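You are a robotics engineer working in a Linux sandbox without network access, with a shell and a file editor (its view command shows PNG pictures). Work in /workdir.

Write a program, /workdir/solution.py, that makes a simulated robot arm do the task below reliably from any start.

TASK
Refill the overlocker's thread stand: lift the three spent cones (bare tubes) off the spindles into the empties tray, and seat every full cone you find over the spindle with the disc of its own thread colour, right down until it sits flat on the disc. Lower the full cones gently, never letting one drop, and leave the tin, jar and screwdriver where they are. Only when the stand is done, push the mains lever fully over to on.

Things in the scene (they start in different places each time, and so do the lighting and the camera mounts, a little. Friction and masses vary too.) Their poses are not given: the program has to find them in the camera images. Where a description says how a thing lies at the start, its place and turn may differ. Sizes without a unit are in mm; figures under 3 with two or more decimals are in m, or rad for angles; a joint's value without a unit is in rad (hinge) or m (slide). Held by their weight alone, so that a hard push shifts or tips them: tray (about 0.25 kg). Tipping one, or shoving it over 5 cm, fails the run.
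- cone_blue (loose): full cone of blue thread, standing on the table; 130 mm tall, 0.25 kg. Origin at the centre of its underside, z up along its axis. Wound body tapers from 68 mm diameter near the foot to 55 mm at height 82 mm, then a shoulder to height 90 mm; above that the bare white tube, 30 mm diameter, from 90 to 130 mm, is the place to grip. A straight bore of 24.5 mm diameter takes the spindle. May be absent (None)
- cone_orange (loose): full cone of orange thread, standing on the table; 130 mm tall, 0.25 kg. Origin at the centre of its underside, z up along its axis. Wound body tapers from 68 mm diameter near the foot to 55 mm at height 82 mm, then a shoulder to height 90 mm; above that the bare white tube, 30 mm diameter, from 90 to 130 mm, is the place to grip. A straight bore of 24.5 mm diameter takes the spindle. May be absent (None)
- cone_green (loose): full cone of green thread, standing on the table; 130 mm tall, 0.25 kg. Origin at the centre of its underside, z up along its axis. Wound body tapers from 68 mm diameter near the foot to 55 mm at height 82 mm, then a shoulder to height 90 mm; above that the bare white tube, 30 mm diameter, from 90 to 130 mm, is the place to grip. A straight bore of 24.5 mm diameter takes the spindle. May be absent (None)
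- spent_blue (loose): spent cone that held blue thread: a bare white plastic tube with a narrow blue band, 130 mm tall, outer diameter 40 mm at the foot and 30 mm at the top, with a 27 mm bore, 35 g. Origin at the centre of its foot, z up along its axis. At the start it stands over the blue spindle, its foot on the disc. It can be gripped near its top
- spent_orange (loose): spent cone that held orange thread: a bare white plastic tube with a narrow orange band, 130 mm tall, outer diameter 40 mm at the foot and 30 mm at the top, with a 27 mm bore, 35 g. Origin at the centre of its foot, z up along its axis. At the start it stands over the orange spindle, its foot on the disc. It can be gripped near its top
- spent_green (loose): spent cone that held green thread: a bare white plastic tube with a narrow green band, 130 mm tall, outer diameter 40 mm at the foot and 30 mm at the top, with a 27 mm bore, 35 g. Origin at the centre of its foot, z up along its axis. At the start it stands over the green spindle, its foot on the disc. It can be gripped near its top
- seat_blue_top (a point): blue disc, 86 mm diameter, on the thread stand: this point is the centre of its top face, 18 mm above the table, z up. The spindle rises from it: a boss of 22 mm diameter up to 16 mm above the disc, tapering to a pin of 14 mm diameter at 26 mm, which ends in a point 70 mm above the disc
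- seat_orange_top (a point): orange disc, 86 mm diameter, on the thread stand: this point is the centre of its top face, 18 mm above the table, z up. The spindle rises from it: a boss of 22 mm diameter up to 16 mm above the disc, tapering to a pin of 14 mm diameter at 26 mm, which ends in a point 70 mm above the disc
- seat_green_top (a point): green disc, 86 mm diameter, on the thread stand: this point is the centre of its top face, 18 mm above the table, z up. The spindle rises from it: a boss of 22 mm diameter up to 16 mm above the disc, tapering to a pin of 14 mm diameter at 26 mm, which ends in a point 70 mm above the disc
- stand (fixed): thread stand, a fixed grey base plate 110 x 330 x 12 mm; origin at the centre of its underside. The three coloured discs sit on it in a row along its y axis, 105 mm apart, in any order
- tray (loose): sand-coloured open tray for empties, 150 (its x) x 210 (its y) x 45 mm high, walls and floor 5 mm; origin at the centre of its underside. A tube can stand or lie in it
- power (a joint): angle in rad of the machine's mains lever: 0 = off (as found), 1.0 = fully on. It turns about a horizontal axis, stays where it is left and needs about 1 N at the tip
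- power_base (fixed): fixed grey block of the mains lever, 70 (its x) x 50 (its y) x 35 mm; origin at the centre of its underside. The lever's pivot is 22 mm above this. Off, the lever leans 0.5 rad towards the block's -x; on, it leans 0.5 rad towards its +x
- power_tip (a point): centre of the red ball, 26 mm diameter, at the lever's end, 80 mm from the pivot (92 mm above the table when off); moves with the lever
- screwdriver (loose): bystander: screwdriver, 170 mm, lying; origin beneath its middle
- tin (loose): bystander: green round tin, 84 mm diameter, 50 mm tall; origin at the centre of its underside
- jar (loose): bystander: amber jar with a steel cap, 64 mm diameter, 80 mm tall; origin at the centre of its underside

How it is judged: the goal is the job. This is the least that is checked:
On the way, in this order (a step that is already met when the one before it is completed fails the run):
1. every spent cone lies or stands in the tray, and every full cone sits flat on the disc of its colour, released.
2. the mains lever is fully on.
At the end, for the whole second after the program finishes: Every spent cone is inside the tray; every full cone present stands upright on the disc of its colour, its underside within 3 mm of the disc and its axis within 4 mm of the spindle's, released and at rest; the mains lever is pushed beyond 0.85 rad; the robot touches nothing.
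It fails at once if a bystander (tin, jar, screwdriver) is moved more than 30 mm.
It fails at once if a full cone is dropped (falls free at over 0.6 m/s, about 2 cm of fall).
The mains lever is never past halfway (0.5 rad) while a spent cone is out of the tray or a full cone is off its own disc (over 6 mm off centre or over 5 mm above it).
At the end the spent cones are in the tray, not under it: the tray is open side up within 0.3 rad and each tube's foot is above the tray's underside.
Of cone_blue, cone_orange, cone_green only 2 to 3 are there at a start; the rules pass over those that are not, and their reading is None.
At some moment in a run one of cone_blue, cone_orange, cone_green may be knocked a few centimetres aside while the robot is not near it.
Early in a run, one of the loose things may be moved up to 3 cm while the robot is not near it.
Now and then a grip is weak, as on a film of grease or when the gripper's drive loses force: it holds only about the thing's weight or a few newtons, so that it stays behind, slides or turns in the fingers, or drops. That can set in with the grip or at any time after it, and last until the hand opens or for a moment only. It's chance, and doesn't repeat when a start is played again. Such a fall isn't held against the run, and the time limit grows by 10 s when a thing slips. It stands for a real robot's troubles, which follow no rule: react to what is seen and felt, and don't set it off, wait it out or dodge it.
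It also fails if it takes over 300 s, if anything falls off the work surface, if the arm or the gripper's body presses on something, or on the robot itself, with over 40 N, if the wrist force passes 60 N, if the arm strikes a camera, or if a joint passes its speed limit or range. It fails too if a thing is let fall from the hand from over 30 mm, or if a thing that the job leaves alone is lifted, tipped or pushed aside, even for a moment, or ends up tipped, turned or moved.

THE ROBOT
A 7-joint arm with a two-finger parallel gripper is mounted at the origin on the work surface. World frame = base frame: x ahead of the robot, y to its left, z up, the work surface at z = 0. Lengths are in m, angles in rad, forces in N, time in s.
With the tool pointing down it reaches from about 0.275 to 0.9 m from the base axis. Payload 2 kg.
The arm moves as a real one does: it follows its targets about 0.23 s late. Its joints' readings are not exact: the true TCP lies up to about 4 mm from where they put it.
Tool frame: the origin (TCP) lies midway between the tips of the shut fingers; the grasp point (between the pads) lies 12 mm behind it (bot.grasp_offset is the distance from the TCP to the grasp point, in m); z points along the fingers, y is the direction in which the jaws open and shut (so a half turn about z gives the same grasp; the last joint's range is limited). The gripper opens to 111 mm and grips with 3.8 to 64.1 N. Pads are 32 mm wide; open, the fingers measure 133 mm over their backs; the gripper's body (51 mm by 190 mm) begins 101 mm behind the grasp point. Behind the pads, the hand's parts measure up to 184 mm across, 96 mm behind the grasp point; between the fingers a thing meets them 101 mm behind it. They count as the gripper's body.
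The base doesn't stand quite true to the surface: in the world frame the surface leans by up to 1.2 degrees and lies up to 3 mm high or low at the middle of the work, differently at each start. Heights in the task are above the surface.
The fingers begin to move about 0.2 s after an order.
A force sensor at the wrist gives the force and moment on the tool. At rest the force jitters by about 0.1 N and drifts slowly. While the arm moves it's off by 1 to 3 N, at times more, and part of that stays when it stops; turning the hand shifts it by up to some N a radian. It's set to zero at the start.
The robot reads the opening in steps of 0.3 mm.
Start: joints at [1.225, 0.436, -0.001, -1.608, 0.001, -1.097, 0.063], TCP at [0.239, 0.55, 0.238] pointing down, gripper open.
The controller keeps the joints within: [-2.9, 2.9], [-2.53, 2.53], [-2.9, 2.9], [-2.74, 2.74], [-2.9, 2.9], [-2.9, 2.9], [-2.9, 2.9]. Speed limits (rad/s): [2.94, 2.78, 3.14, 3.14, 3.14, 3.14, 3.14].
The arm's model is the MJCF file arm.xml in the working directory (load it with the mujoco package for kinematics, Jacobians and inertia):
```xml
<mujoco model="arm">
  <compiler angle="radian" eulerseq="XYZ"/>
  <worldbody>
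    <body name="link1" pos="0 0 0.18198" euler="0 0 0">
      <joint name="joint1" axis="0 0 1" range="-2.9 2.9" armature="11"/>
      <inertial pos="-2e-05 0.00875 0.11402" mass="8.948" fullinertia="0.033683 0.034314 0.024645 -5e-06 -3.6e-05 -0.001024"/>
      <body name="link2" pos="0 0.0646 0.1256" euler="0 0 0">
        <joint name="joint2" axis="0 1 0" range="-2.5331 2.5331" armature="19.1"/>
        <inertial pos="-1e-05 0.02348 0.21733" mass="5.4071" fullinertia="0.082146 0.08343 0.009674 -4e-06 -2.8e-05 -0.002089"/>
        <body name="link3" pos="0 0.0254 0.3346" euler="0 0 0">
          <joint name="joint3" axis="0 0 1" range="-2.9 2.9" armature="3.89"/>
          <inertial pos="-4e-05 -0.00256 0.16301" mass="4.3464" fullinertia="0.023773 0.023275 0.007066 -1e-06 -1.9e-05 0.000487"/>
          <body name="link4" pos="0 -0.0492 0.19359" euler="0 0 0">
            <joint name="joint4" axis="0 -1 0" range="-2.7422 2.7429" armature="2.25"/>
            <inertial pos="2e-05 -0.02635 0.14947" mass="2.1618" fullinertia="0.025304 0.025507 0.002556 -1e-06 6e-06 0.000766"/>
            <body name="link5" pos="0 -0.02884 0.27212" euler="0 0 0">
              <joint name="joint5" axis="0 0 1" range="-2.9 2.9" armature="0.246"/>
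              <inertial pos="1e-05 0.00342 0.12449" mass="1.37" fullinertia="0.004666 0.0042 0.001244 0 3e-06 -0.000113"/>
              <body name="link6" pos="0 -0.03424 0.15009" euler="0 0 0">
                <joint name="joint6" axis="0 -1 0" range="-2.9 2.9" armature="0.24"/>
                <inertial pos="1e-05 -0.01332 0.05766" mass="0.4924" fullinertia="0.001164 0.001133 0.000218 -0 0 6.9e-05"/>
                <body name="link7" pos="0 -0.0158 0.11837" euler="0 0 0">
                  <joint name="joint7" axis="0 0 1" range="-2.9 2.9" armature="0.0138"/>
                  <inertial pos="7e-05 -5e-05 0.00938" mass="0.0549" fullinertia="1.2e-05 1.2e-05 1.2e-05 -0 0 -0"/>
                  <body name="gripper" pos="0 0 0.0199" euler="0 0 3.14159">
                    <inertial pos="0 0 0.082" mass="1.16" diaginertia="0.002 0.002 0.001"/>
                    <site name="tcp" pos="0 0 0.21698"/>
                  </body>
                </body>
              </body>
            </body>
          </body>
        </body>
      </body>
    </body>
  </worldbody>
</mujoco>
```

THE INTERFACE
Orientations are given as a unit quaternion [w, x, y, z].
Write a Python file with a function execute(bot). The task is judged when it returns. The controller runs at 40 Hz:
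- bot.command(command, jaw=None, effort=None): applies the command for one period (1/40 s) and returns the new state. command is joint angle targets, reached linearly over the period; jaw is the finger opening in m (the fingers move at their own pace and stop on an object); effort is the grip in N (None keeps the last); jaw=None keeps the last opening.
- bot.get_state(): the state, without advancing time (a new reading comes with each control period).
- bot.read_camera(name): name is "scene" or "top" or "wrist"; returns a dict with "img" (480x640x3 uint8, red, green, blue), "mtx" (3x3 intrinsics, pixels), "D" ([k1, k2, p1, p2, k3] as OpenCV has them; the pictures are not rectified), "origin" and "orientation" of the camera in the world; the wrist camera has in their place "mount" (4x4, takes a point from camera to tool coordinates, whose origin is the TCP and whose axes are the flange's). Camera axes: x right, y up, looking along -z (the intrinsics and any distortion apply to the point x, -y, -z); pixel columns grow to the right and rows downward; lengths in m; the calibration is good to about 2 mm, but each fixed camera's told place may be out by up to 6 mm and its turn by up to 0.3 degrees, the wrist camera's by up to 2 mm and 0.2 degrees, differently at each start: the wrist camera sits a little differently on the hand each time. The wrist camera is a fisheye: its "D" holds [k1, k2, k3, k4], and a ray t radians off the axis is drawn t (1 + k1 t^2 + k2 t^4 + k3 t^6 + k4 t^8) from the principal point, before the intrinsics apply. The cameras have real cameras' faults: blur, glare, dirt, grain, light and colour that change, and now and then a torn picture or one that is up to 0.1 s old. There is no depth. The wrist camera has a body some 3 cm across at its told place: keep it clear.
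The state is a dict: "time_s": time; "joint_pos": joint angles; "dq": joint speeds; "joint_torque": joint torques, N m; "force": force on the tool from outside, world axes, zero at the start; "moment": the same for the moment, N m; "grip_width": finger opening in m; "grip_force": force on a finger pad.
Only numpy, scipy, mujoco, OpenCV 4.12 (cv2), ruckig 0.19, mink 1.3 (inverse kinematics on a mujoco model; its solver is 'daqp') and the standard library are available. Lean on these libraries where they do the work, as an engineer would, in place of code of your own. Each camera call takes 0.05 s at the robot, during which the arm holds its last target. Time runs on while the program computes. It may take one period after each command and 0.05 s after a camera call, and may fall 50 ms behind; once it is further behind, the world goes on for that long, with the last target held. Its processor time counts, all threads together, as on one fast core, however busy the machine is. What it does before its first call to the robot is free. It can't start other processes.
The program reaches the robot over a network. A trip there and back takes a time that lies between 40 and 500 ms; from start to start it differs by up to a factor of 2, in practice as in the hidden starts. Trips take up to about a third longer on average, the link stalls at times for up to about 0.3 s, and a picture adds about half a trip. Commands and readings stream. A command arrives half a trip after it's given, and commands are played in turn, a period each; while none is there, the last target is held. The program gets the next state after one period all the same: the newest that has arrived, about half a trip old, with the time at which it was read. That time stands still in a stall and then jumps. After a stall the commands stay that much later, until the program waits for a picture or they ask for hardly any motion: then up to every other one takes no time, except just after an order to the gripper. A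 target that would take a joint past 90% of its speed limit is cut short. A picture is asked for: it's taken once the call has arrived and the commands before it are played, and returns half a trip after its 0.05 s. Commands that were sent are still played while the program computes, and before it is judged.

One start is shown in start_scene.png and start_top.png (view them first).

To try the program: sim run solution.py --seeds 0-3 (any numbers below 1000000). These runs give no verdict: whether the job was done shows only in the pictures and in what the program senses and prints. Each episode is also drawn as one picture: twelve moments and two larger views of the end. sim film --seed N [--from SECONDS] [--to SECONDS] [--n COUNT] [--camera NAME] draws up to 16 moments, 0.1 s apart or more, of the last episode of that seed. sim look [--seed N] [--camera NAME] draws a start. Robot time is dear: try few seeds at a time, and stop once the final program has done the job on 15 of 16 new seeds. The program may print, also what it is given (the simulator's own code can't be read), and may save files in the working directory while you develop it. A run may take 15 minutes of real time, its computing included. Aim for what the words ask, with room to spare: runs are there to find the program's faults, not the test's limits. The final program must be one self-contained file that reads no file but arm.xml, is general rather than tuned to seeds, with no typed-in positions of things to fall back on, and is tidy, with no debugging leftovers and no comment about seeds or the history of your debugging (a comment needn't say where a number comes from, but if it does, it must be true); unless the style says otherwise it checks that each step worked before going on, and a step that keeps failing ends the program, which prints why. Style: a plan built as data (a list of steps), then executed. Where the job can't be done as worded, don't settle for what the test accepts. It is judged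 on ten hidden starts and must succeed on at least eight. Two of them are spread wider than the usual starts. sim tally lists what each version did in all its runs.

View /workdir/start_scene.png

View /workdir/start_top.png

```bash
cd /workdir; ls -la; sim --help; sim run --help; sim look --help; sim film --help; nproc; python -V
```

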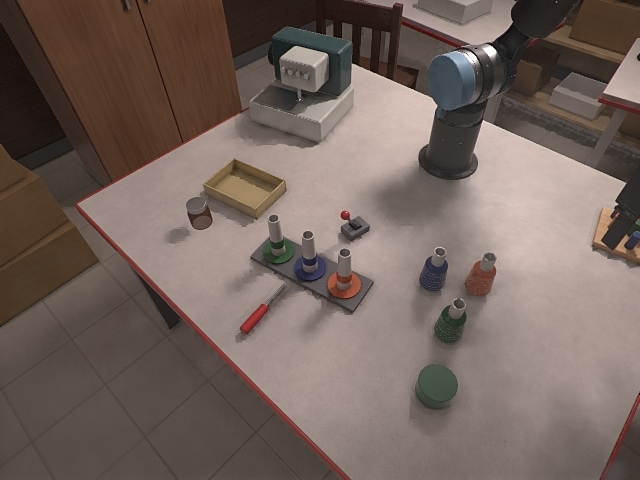

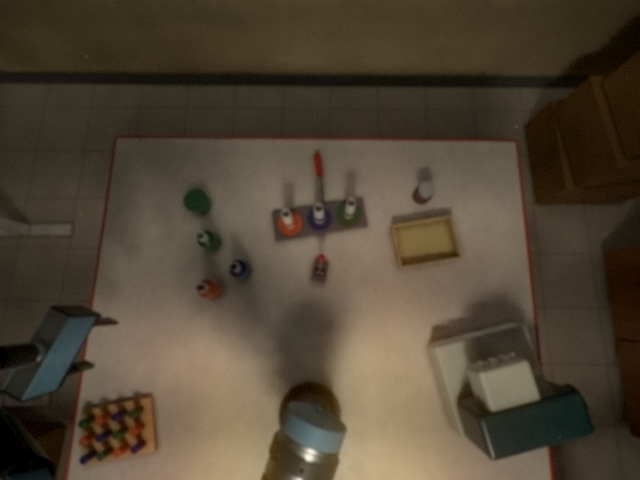

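```text
total 784
drwxr-xr-x  3 agent agent   4096 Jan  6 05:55 .
drwxr-xr-x 23 root  root    4096 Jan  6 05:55 ..
-rw-r--r--  1 agent agent   2414 Jan  1  1970 arm.xml
drwxr-xr-x  2 agent agent   4096 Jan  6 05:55 pics
-rw-r--r--  1 agent agent 385213 Jan  1  1970 start_scene.png
-rw-r--r--  1 agent agent 393923 Jan  1  1970 start_top.png
usage: sim [-h] {run,look,film,tally} ...

positional arguments:
  {run,look,film,tally}

options:
  -h, --help            show this help message and exit
usage: sim run [-h] [--seeds SEEDS] [--film] program

positional arguments:
  program

options:
  -h, --help     show this help message and exit
  --seeds SEEDS
  --film
usage: sim look [-h] [--seed SEED] [--camera CAMERA]

options:
  -h, --help       show this help message and exit
  --seed SEED
  --camera CAMERA
usage: sim film [-h] [--seed SEED] [--from START] [--to STOP] [--n N]
                [--camera CAMERA]

options:
  -h, --help       show this help message and exit
  --seed SEED
  --from START
  --to STOP
  --n N
  --camera CAMERA
4
Python 3.13.15
```

```bash
cd /workdir; ls pics; for s in 1 2 3 4 5 6; do sim look --seed $s; done; sim look --seed 1 --camera wrist; ls pics; sim tally
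```

```text
picture: /workdir/pics/look_1.png
picture: /workdir/pics/look_2.png
picture: /workdir/pics/look_3.png
picture: /workdir/pics/look_4.png
picture: /workdir/pics/look_5.png
picture: /workdir/pics/look_6.png
picture: /workdir/pics/look_7.png
look_1.png
look_2.png
look_3.png
look_4.png
look_5.png
look_6.png
look_7.png
no runs yet
```

```bash
cd /workdir; python -c "
import cv2,numpy as np
im=[cv2.imread(f'pics/look_{i}.png') for i in range(1,8)]
print([i.shape for i in im])
cv2.imwrite('m.png',np.vstack([np.hstack(im[0:3]),np.hstack(im[3:6])]))"
```

View /workdir/m.png

View /workdir/pics/look_7.png

```text
[(480, 640, 3), (480, 640, 3), (480, 640, 3), (480, 640, 3), (480, 640, 3), (480, 640, 3), (480, 640, 3)]
```

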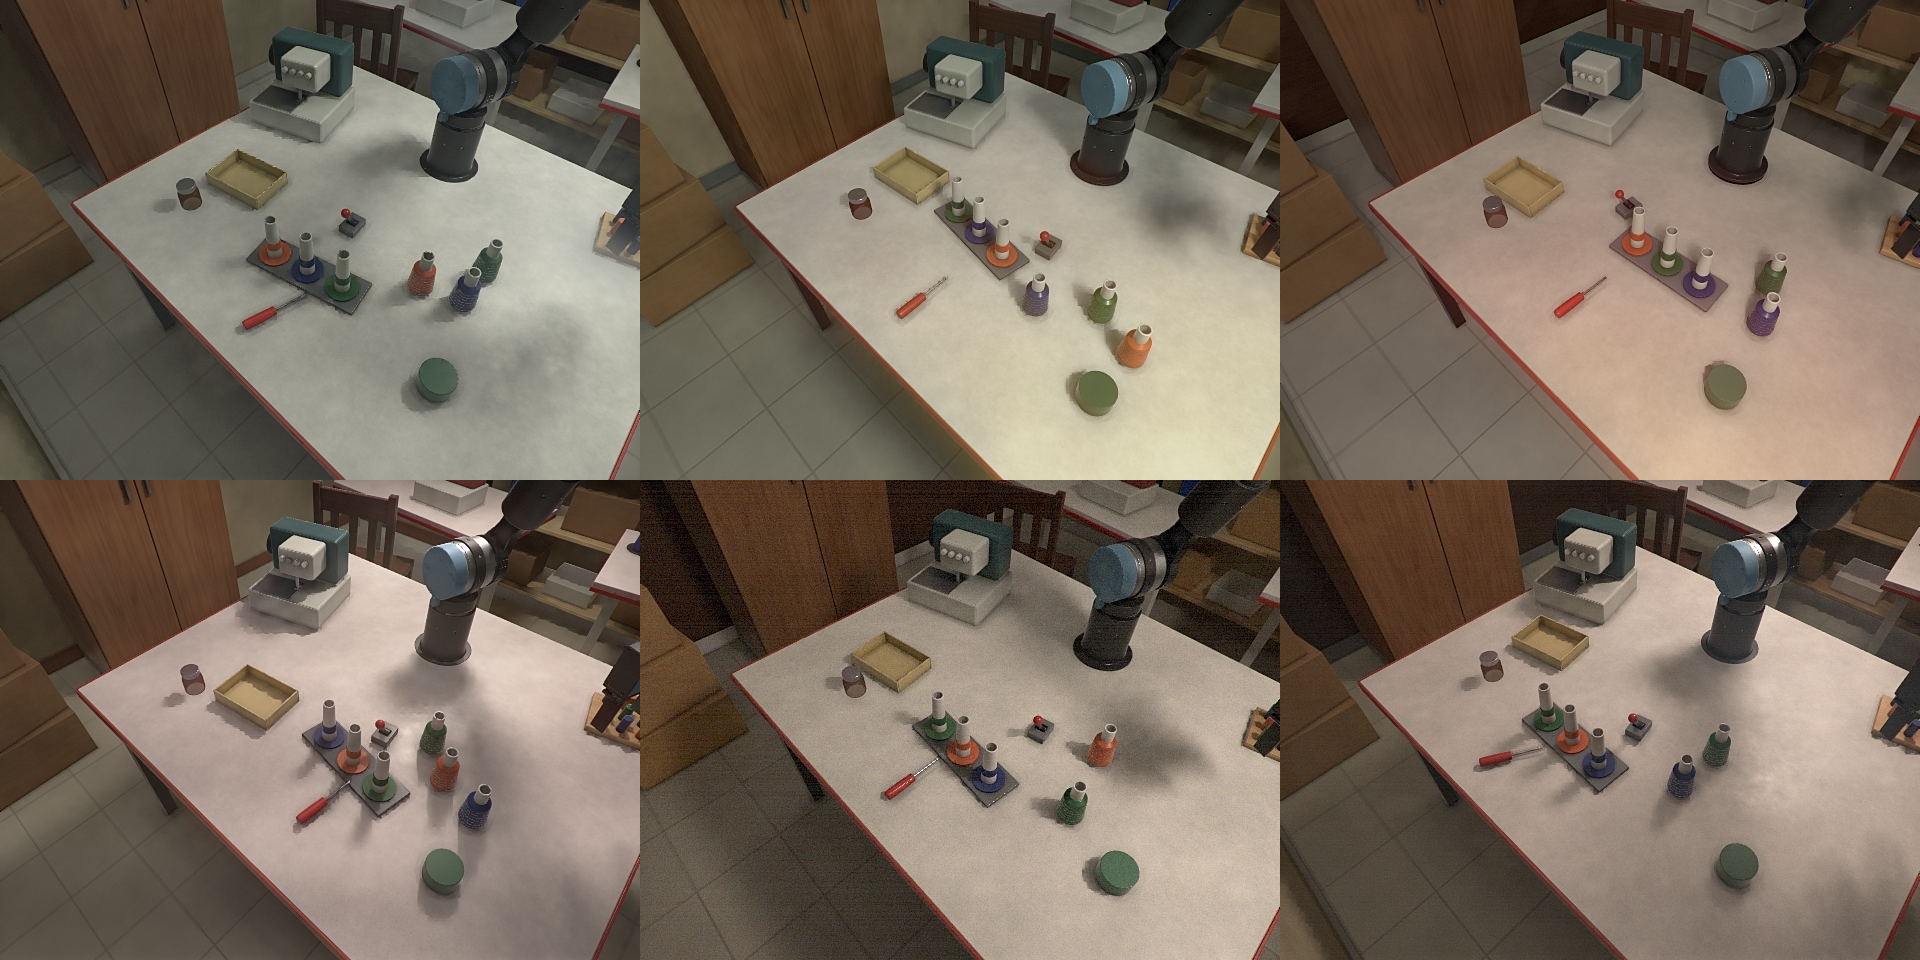

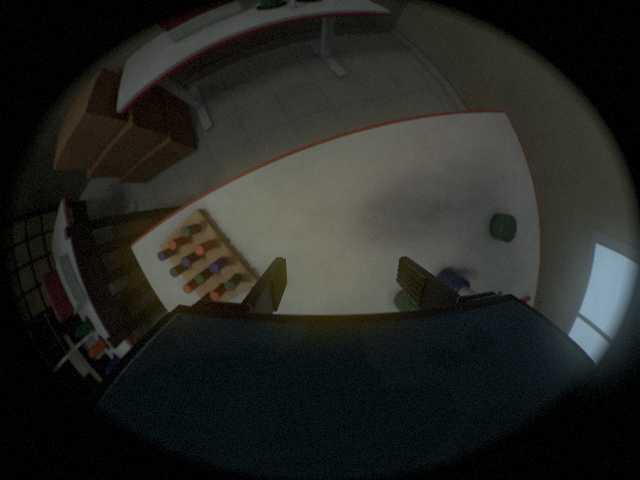

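```bash
cd /workdir; mkdir -p d; cat > p0.py <<'E'
import numpy as np, pickle, time
def execute(bot):
    np.set_printoptions(precision=4,suppress=True)
    s=bot.get_state(); print(s, bot.grasp_offset, [a for a in dir(bot) if a[0]!='_'])
    for n in ['scene','top','wrist']:
        c=bot.read_camera(n); print(n,{k:v for k,v in c.items() if k!='img'}, bot.get_state()['time_s'])
    q=np.array(s['joint_pos'])
    for i in range(10): print(bot.command(q)['time_s'])
E
sim run p0.py --seeds 1; python -c "
import mujoco,numpy as np
np.set_printoptions(precision=3,suppress=True)
m=mujoco.MjModel.from_xml_path('arm.xml');d=mujoco.MjData(m);d.qpos[:]=[1.225, 0.436, -0.001, -1.608, 0.001, -1.097, 0.063];mujoco.mj_forward(m,d);print(d.site_xpos,d.site_xmat.reshape(3,3),d.xpos)"
```

```text
seed 1: ran (2.18 s)
  peaks (forces smoothed over 0.04 s; joint_speed as a share of its limit): {'wrist_N': 0.02, 'joint_speed': 0.0}
  printed:
    {'time_s': 0.0, 'joint_pos': array([ 1.2254,  0.4363, -0.0011, -1.609 ,  0.0007, -1.0971,  0.063 ]), 'dq': array([-0.0006,  0.0001,  0.0007,  0.0002,  0.0006,  0.0014,  0.0004]), 'joint_torque': array([ -0.7118, -44.6453,  -2.2429,  14.0523,  -0.7199,   0.0558,
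             0.0419]), 'force': array([0., 0., 0.]), 'moment': array([ 0.0039, -0.0089,  0.0026]), 'grip_force': 0.0, 'grip_width': 0.111044} 0.0115 ['Unreachable', 'command', 'get_state', 'grasp_offset', 'read_camera']
    scene {'mtx': array([[431.4   ,   0.    , 329.1467],
           [  0.    , 430.9333, 240.1   ],
           [  0.    ,   0.    ,   1.    ]]), 'D': array([-0.0546,  0.0641,  0.0003, -0.    , -0.0207]), 'origin': array([1.1287, 0.4733, 0.9112]), 'orientation': array([0.3729, 0.1482, 0.3194, 0.8585])} 0.15
    top {'mtx': array([[351.7333,   0.    , 324.14  ],
           [  0.    , 351.7333, 235.2067],
           [  0.    ,   0.    ,   1.    ]]), 'D': array([0., 0., 0., 0., 0.]), 'origin': array([ 0.3306, -0.0284,  1.2199]), 'orientation': array([-0.6889, -0.0788,  0.076 ,  0.7166])} 0.3417
    wrist {'mtx': array([[217.0933,   0.    , 319.8133],
           [  0.    , 193.2133, 244.66  ],
           [  0.    ,   0.    ,   1.    ]]), 'D': array([-0.0148, -0.0311,  0.0097, -0.001 ]), 'mount': array([[ 0.0002,  0.9689,  0.2474,  0.0767],
           [ 1.    , -0.0003,  0.0005, -0.0236],
           [ 0.0005,  0.2474, -0.9689, -0.1962],
           [ 0.    ,  0.    ,  0.    ,  1.    ]])} 0.525
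    0.5583
    0.5833
    0.6
    0.625
    0.6583
    0.675
    0.7
    0.725
    0.7583
    0.7833
seed 1 drawn, picture: /workdir/pics/film_1_1.png
1 run
[[0.239 0.551 0.239]] [[ 0.399  0.917 -0.   ]
 [ 0.917 -0.399  0.001]
 [ 0.001 -0.001 -1.   ]] [[ 0.     0.     0.   ]
 [ 0.     0.     0.182]
 [-0.061  0.022  0.308]
 [-0.037  0.163  0.611]
 [ 0.037  0.224  0.786]
 [ 0.147  0.442  0.662]
 [ 0.224  0.556  0.594]
 [ 0.239  0.55   0.476]
 [ 0.239  0.55   0.456]]
```

```bash
cd /workdir; cat > p1.py <<'E'
import numpy as np, pickle, time, mujoco, mink, os
from ruckig import Ruckig, InputParameter, Trajectory
from scipy.spatial.transform import Rotation as Rot
m=mujoco.MjModel.from_xml_path('arm.xml'); cfg=mink.Configuration(m)
task=mink.FrameTask('tcp','site',1.0,0.5,lm_damping=1e-4); post=mink.PostureTask(m,cost=np.array([0,0,2e-2,0,0,0,0])+1e-4)
def R(yaw): return Rot.from_euler('z',yaw).as_matrix()@np.diag([1,-1,-1.])
def execute(bot):
    np.set_printoptions(precision=4,suppress=True,linewidth=200)
    s=bot.get_state(); q=np.array(s['joint_pos']); cfg.update(q); post.set_target(q)
    T=cfg.get_transform_frame_to_world('tcp','site').as_matrix()
    cur=np.r_[T[:3,3],np.arctan2(T[1,0],T[0,0])]
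    out=[];log=[]
    def shot(n):
        c=bot.read_camera(n); c['state']=bot.get_state(); c['name']=n; c['cmd']=cfg.q.copy(); out.append(c)
    def move(p,jaw=None):
        nonlocal cur
        i=InputParameter(4); i.current_position=cur; i.target_position=p; i.max_velocity=[.3,.3,.3,1.5]; i.max_acceleration=[.8,.8,.8,4]; i.max_jerk=[4,4,4,20]
        tr=Trajectory(4); Ruckig(4).calculate(i,tr)
        for t in np.arange(0.025,tr.duration+.8,.025):
            x=tr.at_time(min(t,tr.duration))[0]
            task.set_target(mink.SE3.from_rotation_and_translation(mink.SO3.from_matrix(R(x[3])),np.array(x[:3])))
            for k in range(2): cfg.integrate_inplace(mink.solve_ik(cfg,[task,post],1,'daqp',1e-6),1)
            log.append((cfg.q.copy(),bot.command(cfg.q.copy(),jaw)))
        cur=np.array(p)
    shot('scene');shot('top');shot('scene');shot('top')
    for p,j in [([.42,.22,.22,0],.111),([.5,.22,.18,0],.06),([.5,0,.18,0],.06),([.5,0,.2,1.57],.06),([.35,0,.18,0],0),([.42,-.3,.2,0],.111)]:
        move(p,j); shot('wrist')
    pickle.dump((out,log),open('d/a%d.pkl'%len(os.listdir('d')),'wb'))
E
sim run p1.py --seeds 2; sim run p1.py --seeds 5; ls d; python -c "
import pickle,cv2,numpy as np
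for k in (0,1):
  o,l=pickle.load(open(f'd/a{k}.pkl','rb'))
  im=[c['img'][...,::-1] for c in o[4:]]
  cv2.imwrite(f'm{k}.png',np.vstack([np.hstack(im[0:3]),np.hstack(im[3:6])]))"
```

View /workdir/m0.png

View /workdir/m1.png

```text
seed 2: ran (17.13 s)
  peaks (forces smoothed over 0.04 s; joint_speed as a share of its limit): {'wrist_N': 1.04, 'joint_speed': 0.49}
seed 2 drawn, picture: /workdir/pics/film_2_2.png
1 run
seed 5: ran (17.42 s)
  peaks (forces smoothed over 0.04 s; joint_speed as a share of its limit): {'wrist_N': 1.04, 'joint_speed': 0.49}
seed 5 drawn, picture: /workdir/pics/film_3_5.png
1 run
a0.pkl
a1.pkl
```

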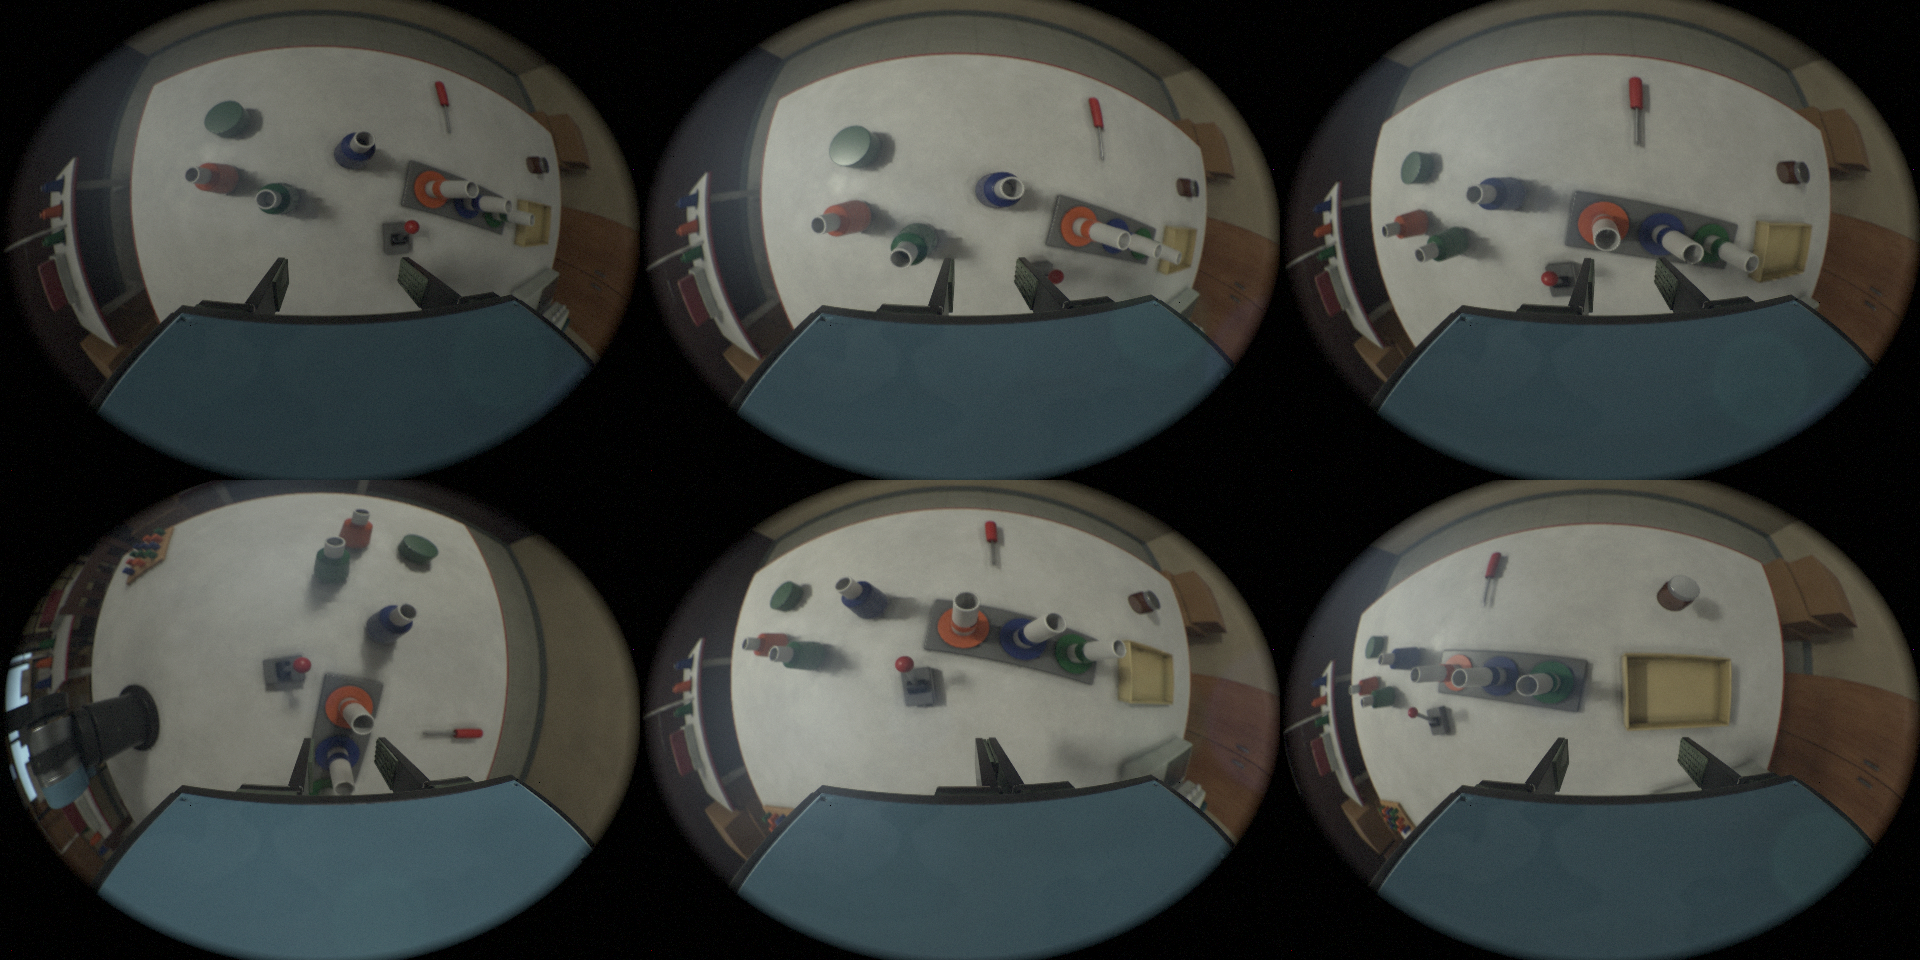

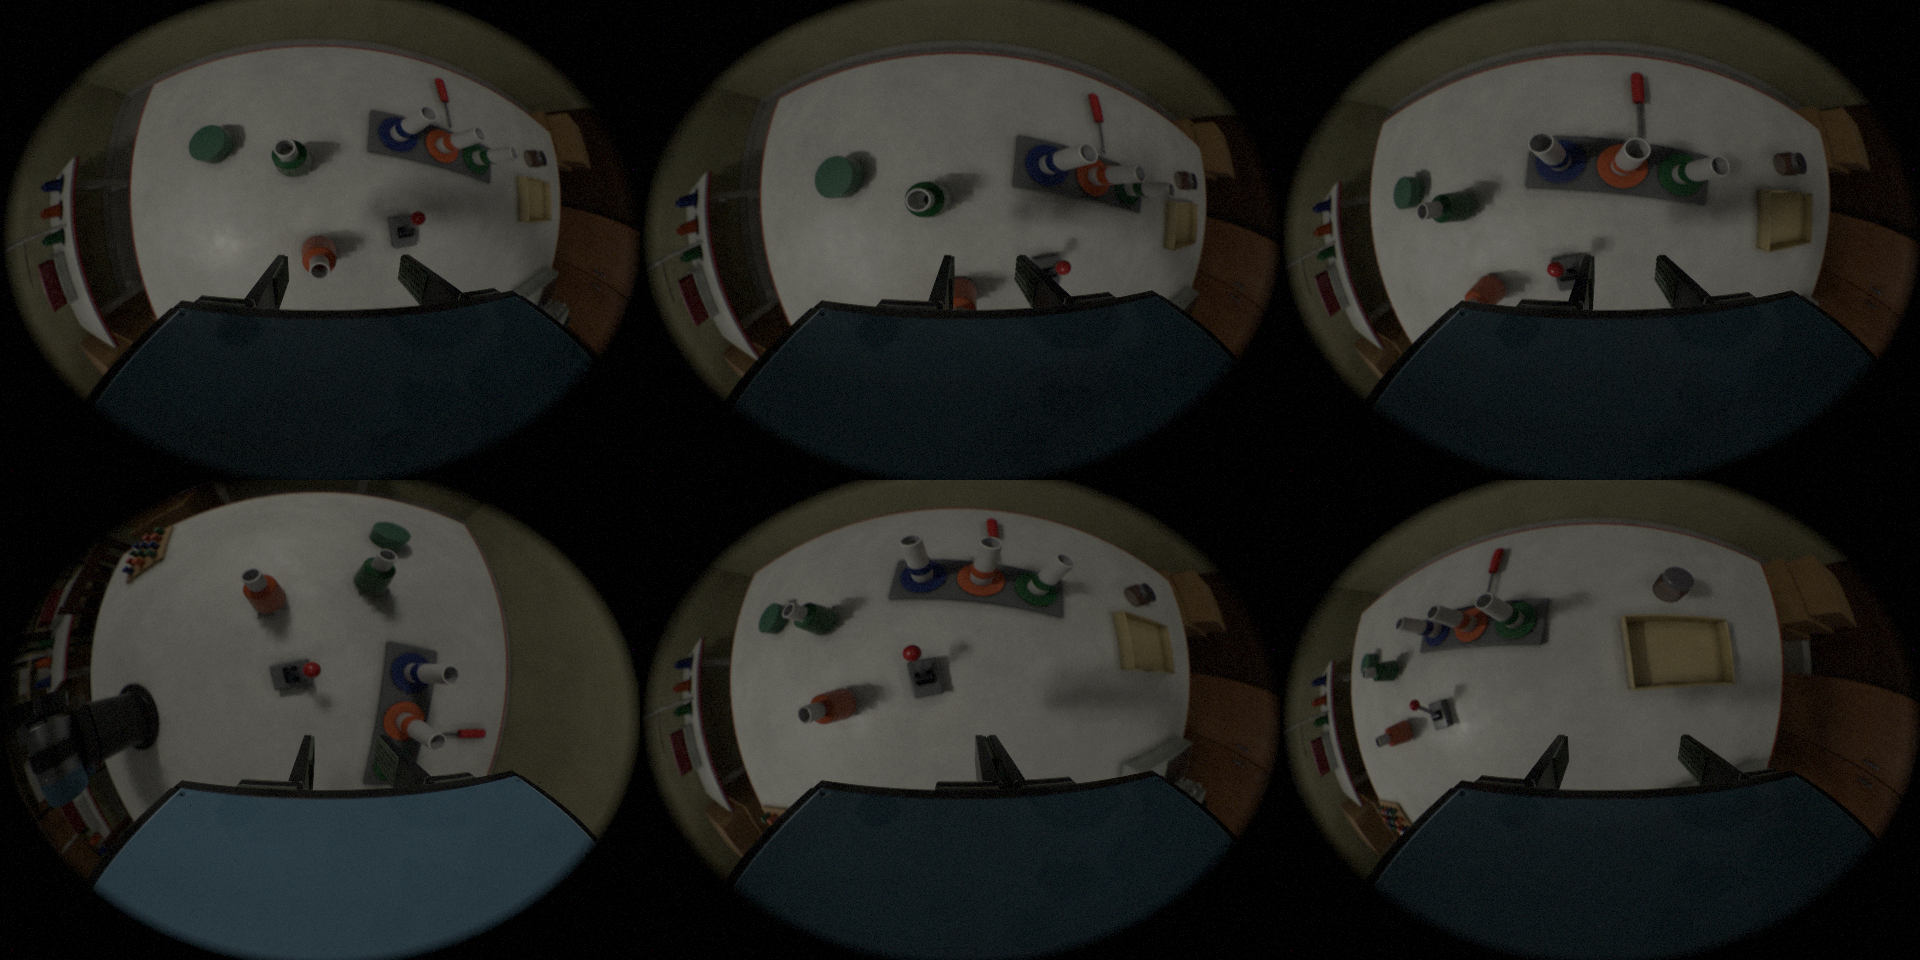

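```bash
cd /workdir; cat > v0.py <<'E'
import pickle,cv2,numpy as np,mujoco
from scipy.spatial.transform import Rotation as Rot
np.set_printoptions(precision=4,suppress=True,linewidth=200)
m=mujoco.MjModel.from_xml_path('arm.xml');d=mujoco.MjData(m)
def fk(q):
    d.qpos[:]=q;mujoco.mj_kinematics(m,d);T=np.eye(4);T[:3,3]=d.site_xpos[0];T[:3,:3]=d.site_xmat[0].reshape(3,3);return T
def proj(c,P):
    if 'mount' in c: T=fk(c['state']['joint_pos'])@c['mount'];R,o=T[:3,:3],T[:3,3]
    else: R=Rot.from_quat(c['orientation'],scalar_first=True).as_matrix();o=c['origin']
    p=((P.reshape(-1,3)-o)@R*[1,-1,-1])[:,None]
    f=cv2.fisheye.projectPoints if 'mount' in c else cv2.projectPoints
    return f(p,np.zeros(3),np.zeros(3),c['mtx'],c['D'])[0].reshape(P.shape[:-1]+(2,)).astype('f4')
if __name__=='__main__':
  rows=[]
  for k in (0,1):
    o,l=pickle.load(open(f'd/a{k}.pkl','rb'))
    X,Y=np.meshgrid(np.arange(.85,.15,-.0015),np.arange(.5,-.5,-.0015),indexing='ij');P=np.stack([X,Y,0*X+.018],-1)
    r=[]
    for c in (o[0],o[1],o[8]):
        im=cv2.remap(c['img'],proj(c,P),None,cv2.INTER_CUBIC).astype('f4'); w=np.median(im.reshape(-1,3),0); print(w)
        r.append(np.clip(im/w*190,0,255).astype('u1')[...,::-1])
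    rows.append(np.hstack(r))
    for c in o[4:]: print((fk(c['state']['joint_pos'])-fk(c['cmd']))[:3,3]*1e3,c['state']['force'],c['state']['moment'],c['state']['grip_width'],c['state']['grip_force'])
    F=np.array([s['force'] for _,s in l]); print(F[::12].round(2).T)
    e=np.array([np.linalg.norm((fk(s['joint_pos'])-fk(q))[:3,3]) for q,s in l]); print((e[::4]*1e3).round(1))
  cv2.imwrite('m.png',np.vstack(rows))
E
python v0.py
```

View /workdir/m.png

```text
[170. 161. 146.]
[90. 92. 83.]
[135. 135. 124.]
[-0.0528  0.0599  0.009 ] [ 0.1057 -0.5244  0.346 ] [-0.0107  0.0134 -0.0019] 0.111044 0.0
[ 0.0132 -0.0116  0.0791] [-0.421  -0.2238  0.3528] [ 0.0001 -0.0043  0.0008] 0.059924000000000005 0.0
[-0.0125  0.0868 -0.0114] [-0.4056 -0.2349 -0.0877] [ 0.0064 -0.0008 -0.0022] 0.059924000000000005 0.0
[-0.0319  0.0334 -0.0703] [ 0.1347 -0.2527 -0.3581] [ 0.0133  0.0079 -0.0006] 0.059924000000000005 0.0
[ 0.0154  0.0042 -0.031 ] [-0.2188 -0.5078  0.1883] [-0.008  -0.0045 -0.0094] 0.000568 0.0
[-0.0581 -0.0081  0.0299] [-0.1837  0.0046  0.1576] [-0.0052  0.0066 -0.0098] 0.111044 0.0
[[ 0.03 -0.14  0.35  0.42 -0.05 -0.7   0.2  -0.1   0.06  0.14 -1.71 -0.24  0.34 -0.27 -0.34 -0.33 -0.49  0.01  1.02 -0.04 -0.19 -0.25 -0.22  0.09 -0.07  0.25  0.53  0.    0.05  0.05  0.55  0.55
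   0.3   0.13  0.12 -0.42 -0.12 -0.27 -0.55 -0.34  0.95 -0.49 -0.48 -0.16 -0.1 ]
 [ 0.03 -0.13  1.05  0.43  0.28  0.25 -0.84 -0.33 -0.63 -0.53 -0.19  0.23 -0.14 -0.32 -0.29  0.12  0.64 -0.46 -0.55 -0.48  0.01 -0.25 -0.11 -0.5  -0.16 -1.04 -0.12 -0.15 -0.21 -0.32 -0.36 -0.51
  -0.09 -0.61 -0.26 -0.38 -0.49 -0.42 -0.06  0.71 -0.16 -0.68 -0.6  -0.13  0.09]
 [-0.04  0.05 -0.34 -0.91 -0.53  0.02 -0.34 -0.32  0.22  0.42  0.46  0.01 -0.48 -0.12  0.17  0.45 -0.22  0.37  0.9   0.07 -0.   -0.08 -0.35 -0.34  0.31 -0.42  0.35 -0.09 -0.11 -0.35  0.26  0.66
  -0.6   0.5  -0.9   0.09  0.27  0.09 -0.46 -0.47  0.78  0.24  0.2   0.05  0.11]]
[  0.    2.   10.8  29.1  53.8  78.   96.4 108.  113.8 118.8 117.1 117.5 116.5 111.   98.2  80.   54.1  30.4  13.9   5.1   2.6   2.1   1.8   1.3   0.8   0.2   3.2  13.1  28.8  45.8  57.7  58.3  48.3
  31.9  17.    7.7   3.6   1.9   1.6   1.2   0.7   0.3   0.6   5.3  17.3  36.7  59.5  80.3  94.4 100.4 101.   95.3  76.3  53.9  33.2  14.9   5.8   2.6   1.9   1.6   1.3   0.8   0.5   0.6   1.9   3.2
   4.4   5.1   5.2   5.1   5.2   5.1   5.1   5.1   5.2   5.1   5.3   5.1   4.8   3.3   2.1   1.1   0.6   0.3   0.2   0.2   0.1   0.8   5.6  15.5  26.7  34.3  38.2  41.3  42.5  42.   42.2  42.3  42.3
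  42.3  41.2  36.4  25.   14.4   7.6   3.3   1.7   0.9   0.4   0.2   0.2   1.1   7.2  20.1  39.9  62.7  82.7  96.5 104.1 107.2 110.8 108.  103.5  91.8  72.9  52.1  30.4  14.2   6.8   3.2   2.1   1.5
   1.    0.5]
[165. 152. 136.]
[125. 136. 141.]
[79. 78. 72.]
[-0.0732  0.1467  0.0287] [ 0.3646 -0.3403 -0.2337] [-0.0184 -0.0232 -0.0048] 0.111044 0.0
[ 0.008  -0.0495  0.072 ] [ 0.7106 -0.6008 -0.4238] [-0.0407 -0.0528 -0.0236] 0.059924000000000005 0.0
[-0.0277  0.0997 -0.06  ] [ 0.3366 -0.0169 -0.1597] [-0.0112 -0.0211 -0.0069] 0.059924000000000005 0.0
[-0.0322  0.0409 -0.0468] [ 0.3632 -0.1453 -0.1508] [-0.0067 -0.0297  0.0171] 0.059924000000000005 0.0
[ 0.0164  0.0104 -0.0207] [ 0.5941 -0.5045 -0.2043] [-0.0382 -0.0447 -0.0082] 0.000568 0.0
[-0.0518 -0.0147  0.0368] [ 0.2838 -0.1658 -0.0858] [-0.0152 -0.0112 -0.0106] 0.111044 0.0
[[-0.13 -0.14 -0.14  0.13 -0.22  0.8   0.95  0.29  0.21  0.36 -0.48  1.21  0.37  0.5   0.84  0.45  0.28  0.4   1.01  0.26  0.44  0.27  0.66  1.06  0.08  0.35  0.3   0.27  0.33  0.32  0.9  -0.23
  -0.3   0.85  0.76  0.4   0.72  0.58  0.4  -0.37  0.89  0.57  0.54  0.35  0.58]
 [-0.05 -0.09  1.34  0.32  0.29 -0.65 -1.44 -0.36 -0.39 -0.5  -0.29  0.42 -0.12 -0.18 -0.6  -0.03  0.7   0.49 -0.83 -0.63 -0.17 -0.28 -0.06 -0.35 -0.22  0.45 -0.46 -0.27 -0.41 -0.13 -0.15 -0.44
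  -0.48  0.38  0.11 -0.54 -0.41 -0.44 -0.2   1.14  0.06  0.55 -0.26 -0.42 -0.37]
 [ 0.06 -0.06 -0.3  -0.11  0.07 -0.19  0.   -0.   -0.21 -0.19  0.71 -0.09 -0.57  0.37 -0.24 -0.03 -0.43  1.03 -0.11 -0.23 -0.4  -0.14 -0.11  0.1   0.51 -0.27  0.64 -0.11 -0.35 -0.24  0.06  0.23
  -0.53 -0.05  0.2  -0.14 -0.04 -0.29 -0.28  0.12  0.27  0.12  0.05 -0.15 -0.11]]
[  0.    2.   10.8  29.1  54.1  80.  100.7 113.9 120.9 124.  125.2 125.6 124.7 119.1 106.1  84.8  58.2  33.6  15.9   5.9   3.1   2.2   1.9   1.3   0.9   0.4   5.   16.6  33.5  49.9  61.9  60.7  49.
  31.9  17.    7.2   3.6   1.9   1.6   1.2   0.7   0.1   1.3   7.5  21.5  42.9  67.3  87.8 101.4 108.2 107.1  96.9  78.3  54.4  31.6  14.9   5.8   2.6   1.9   1.6   1.3   0.8   0.1   0.9   2.3   3.6
   4.6   5.3   5.4   5.4   5.3   5.4   5.4   5.4   5.3   5.4   5.4   5.3   4.6   3.3   2.    1.1   0.5   0.3   0.2   0.1   0.1   1.5   7.7  18.4  29.7  37.8  41.7  43.7  45.6  45.   45.2  45.2  45.3
  45.2  43.2  36.   25.   14.5   6.6   3.3   1.7   0.9   0.4   0.2   0.    2.    9.8  24.5  46.1  70.1  90.3 105.8 111.7 114.9 113.5 117.5 108.9  95.2  76.9  52.3  28.9  14.2   6.4   5.7   2.    1.5
   0.9   0.5]
```

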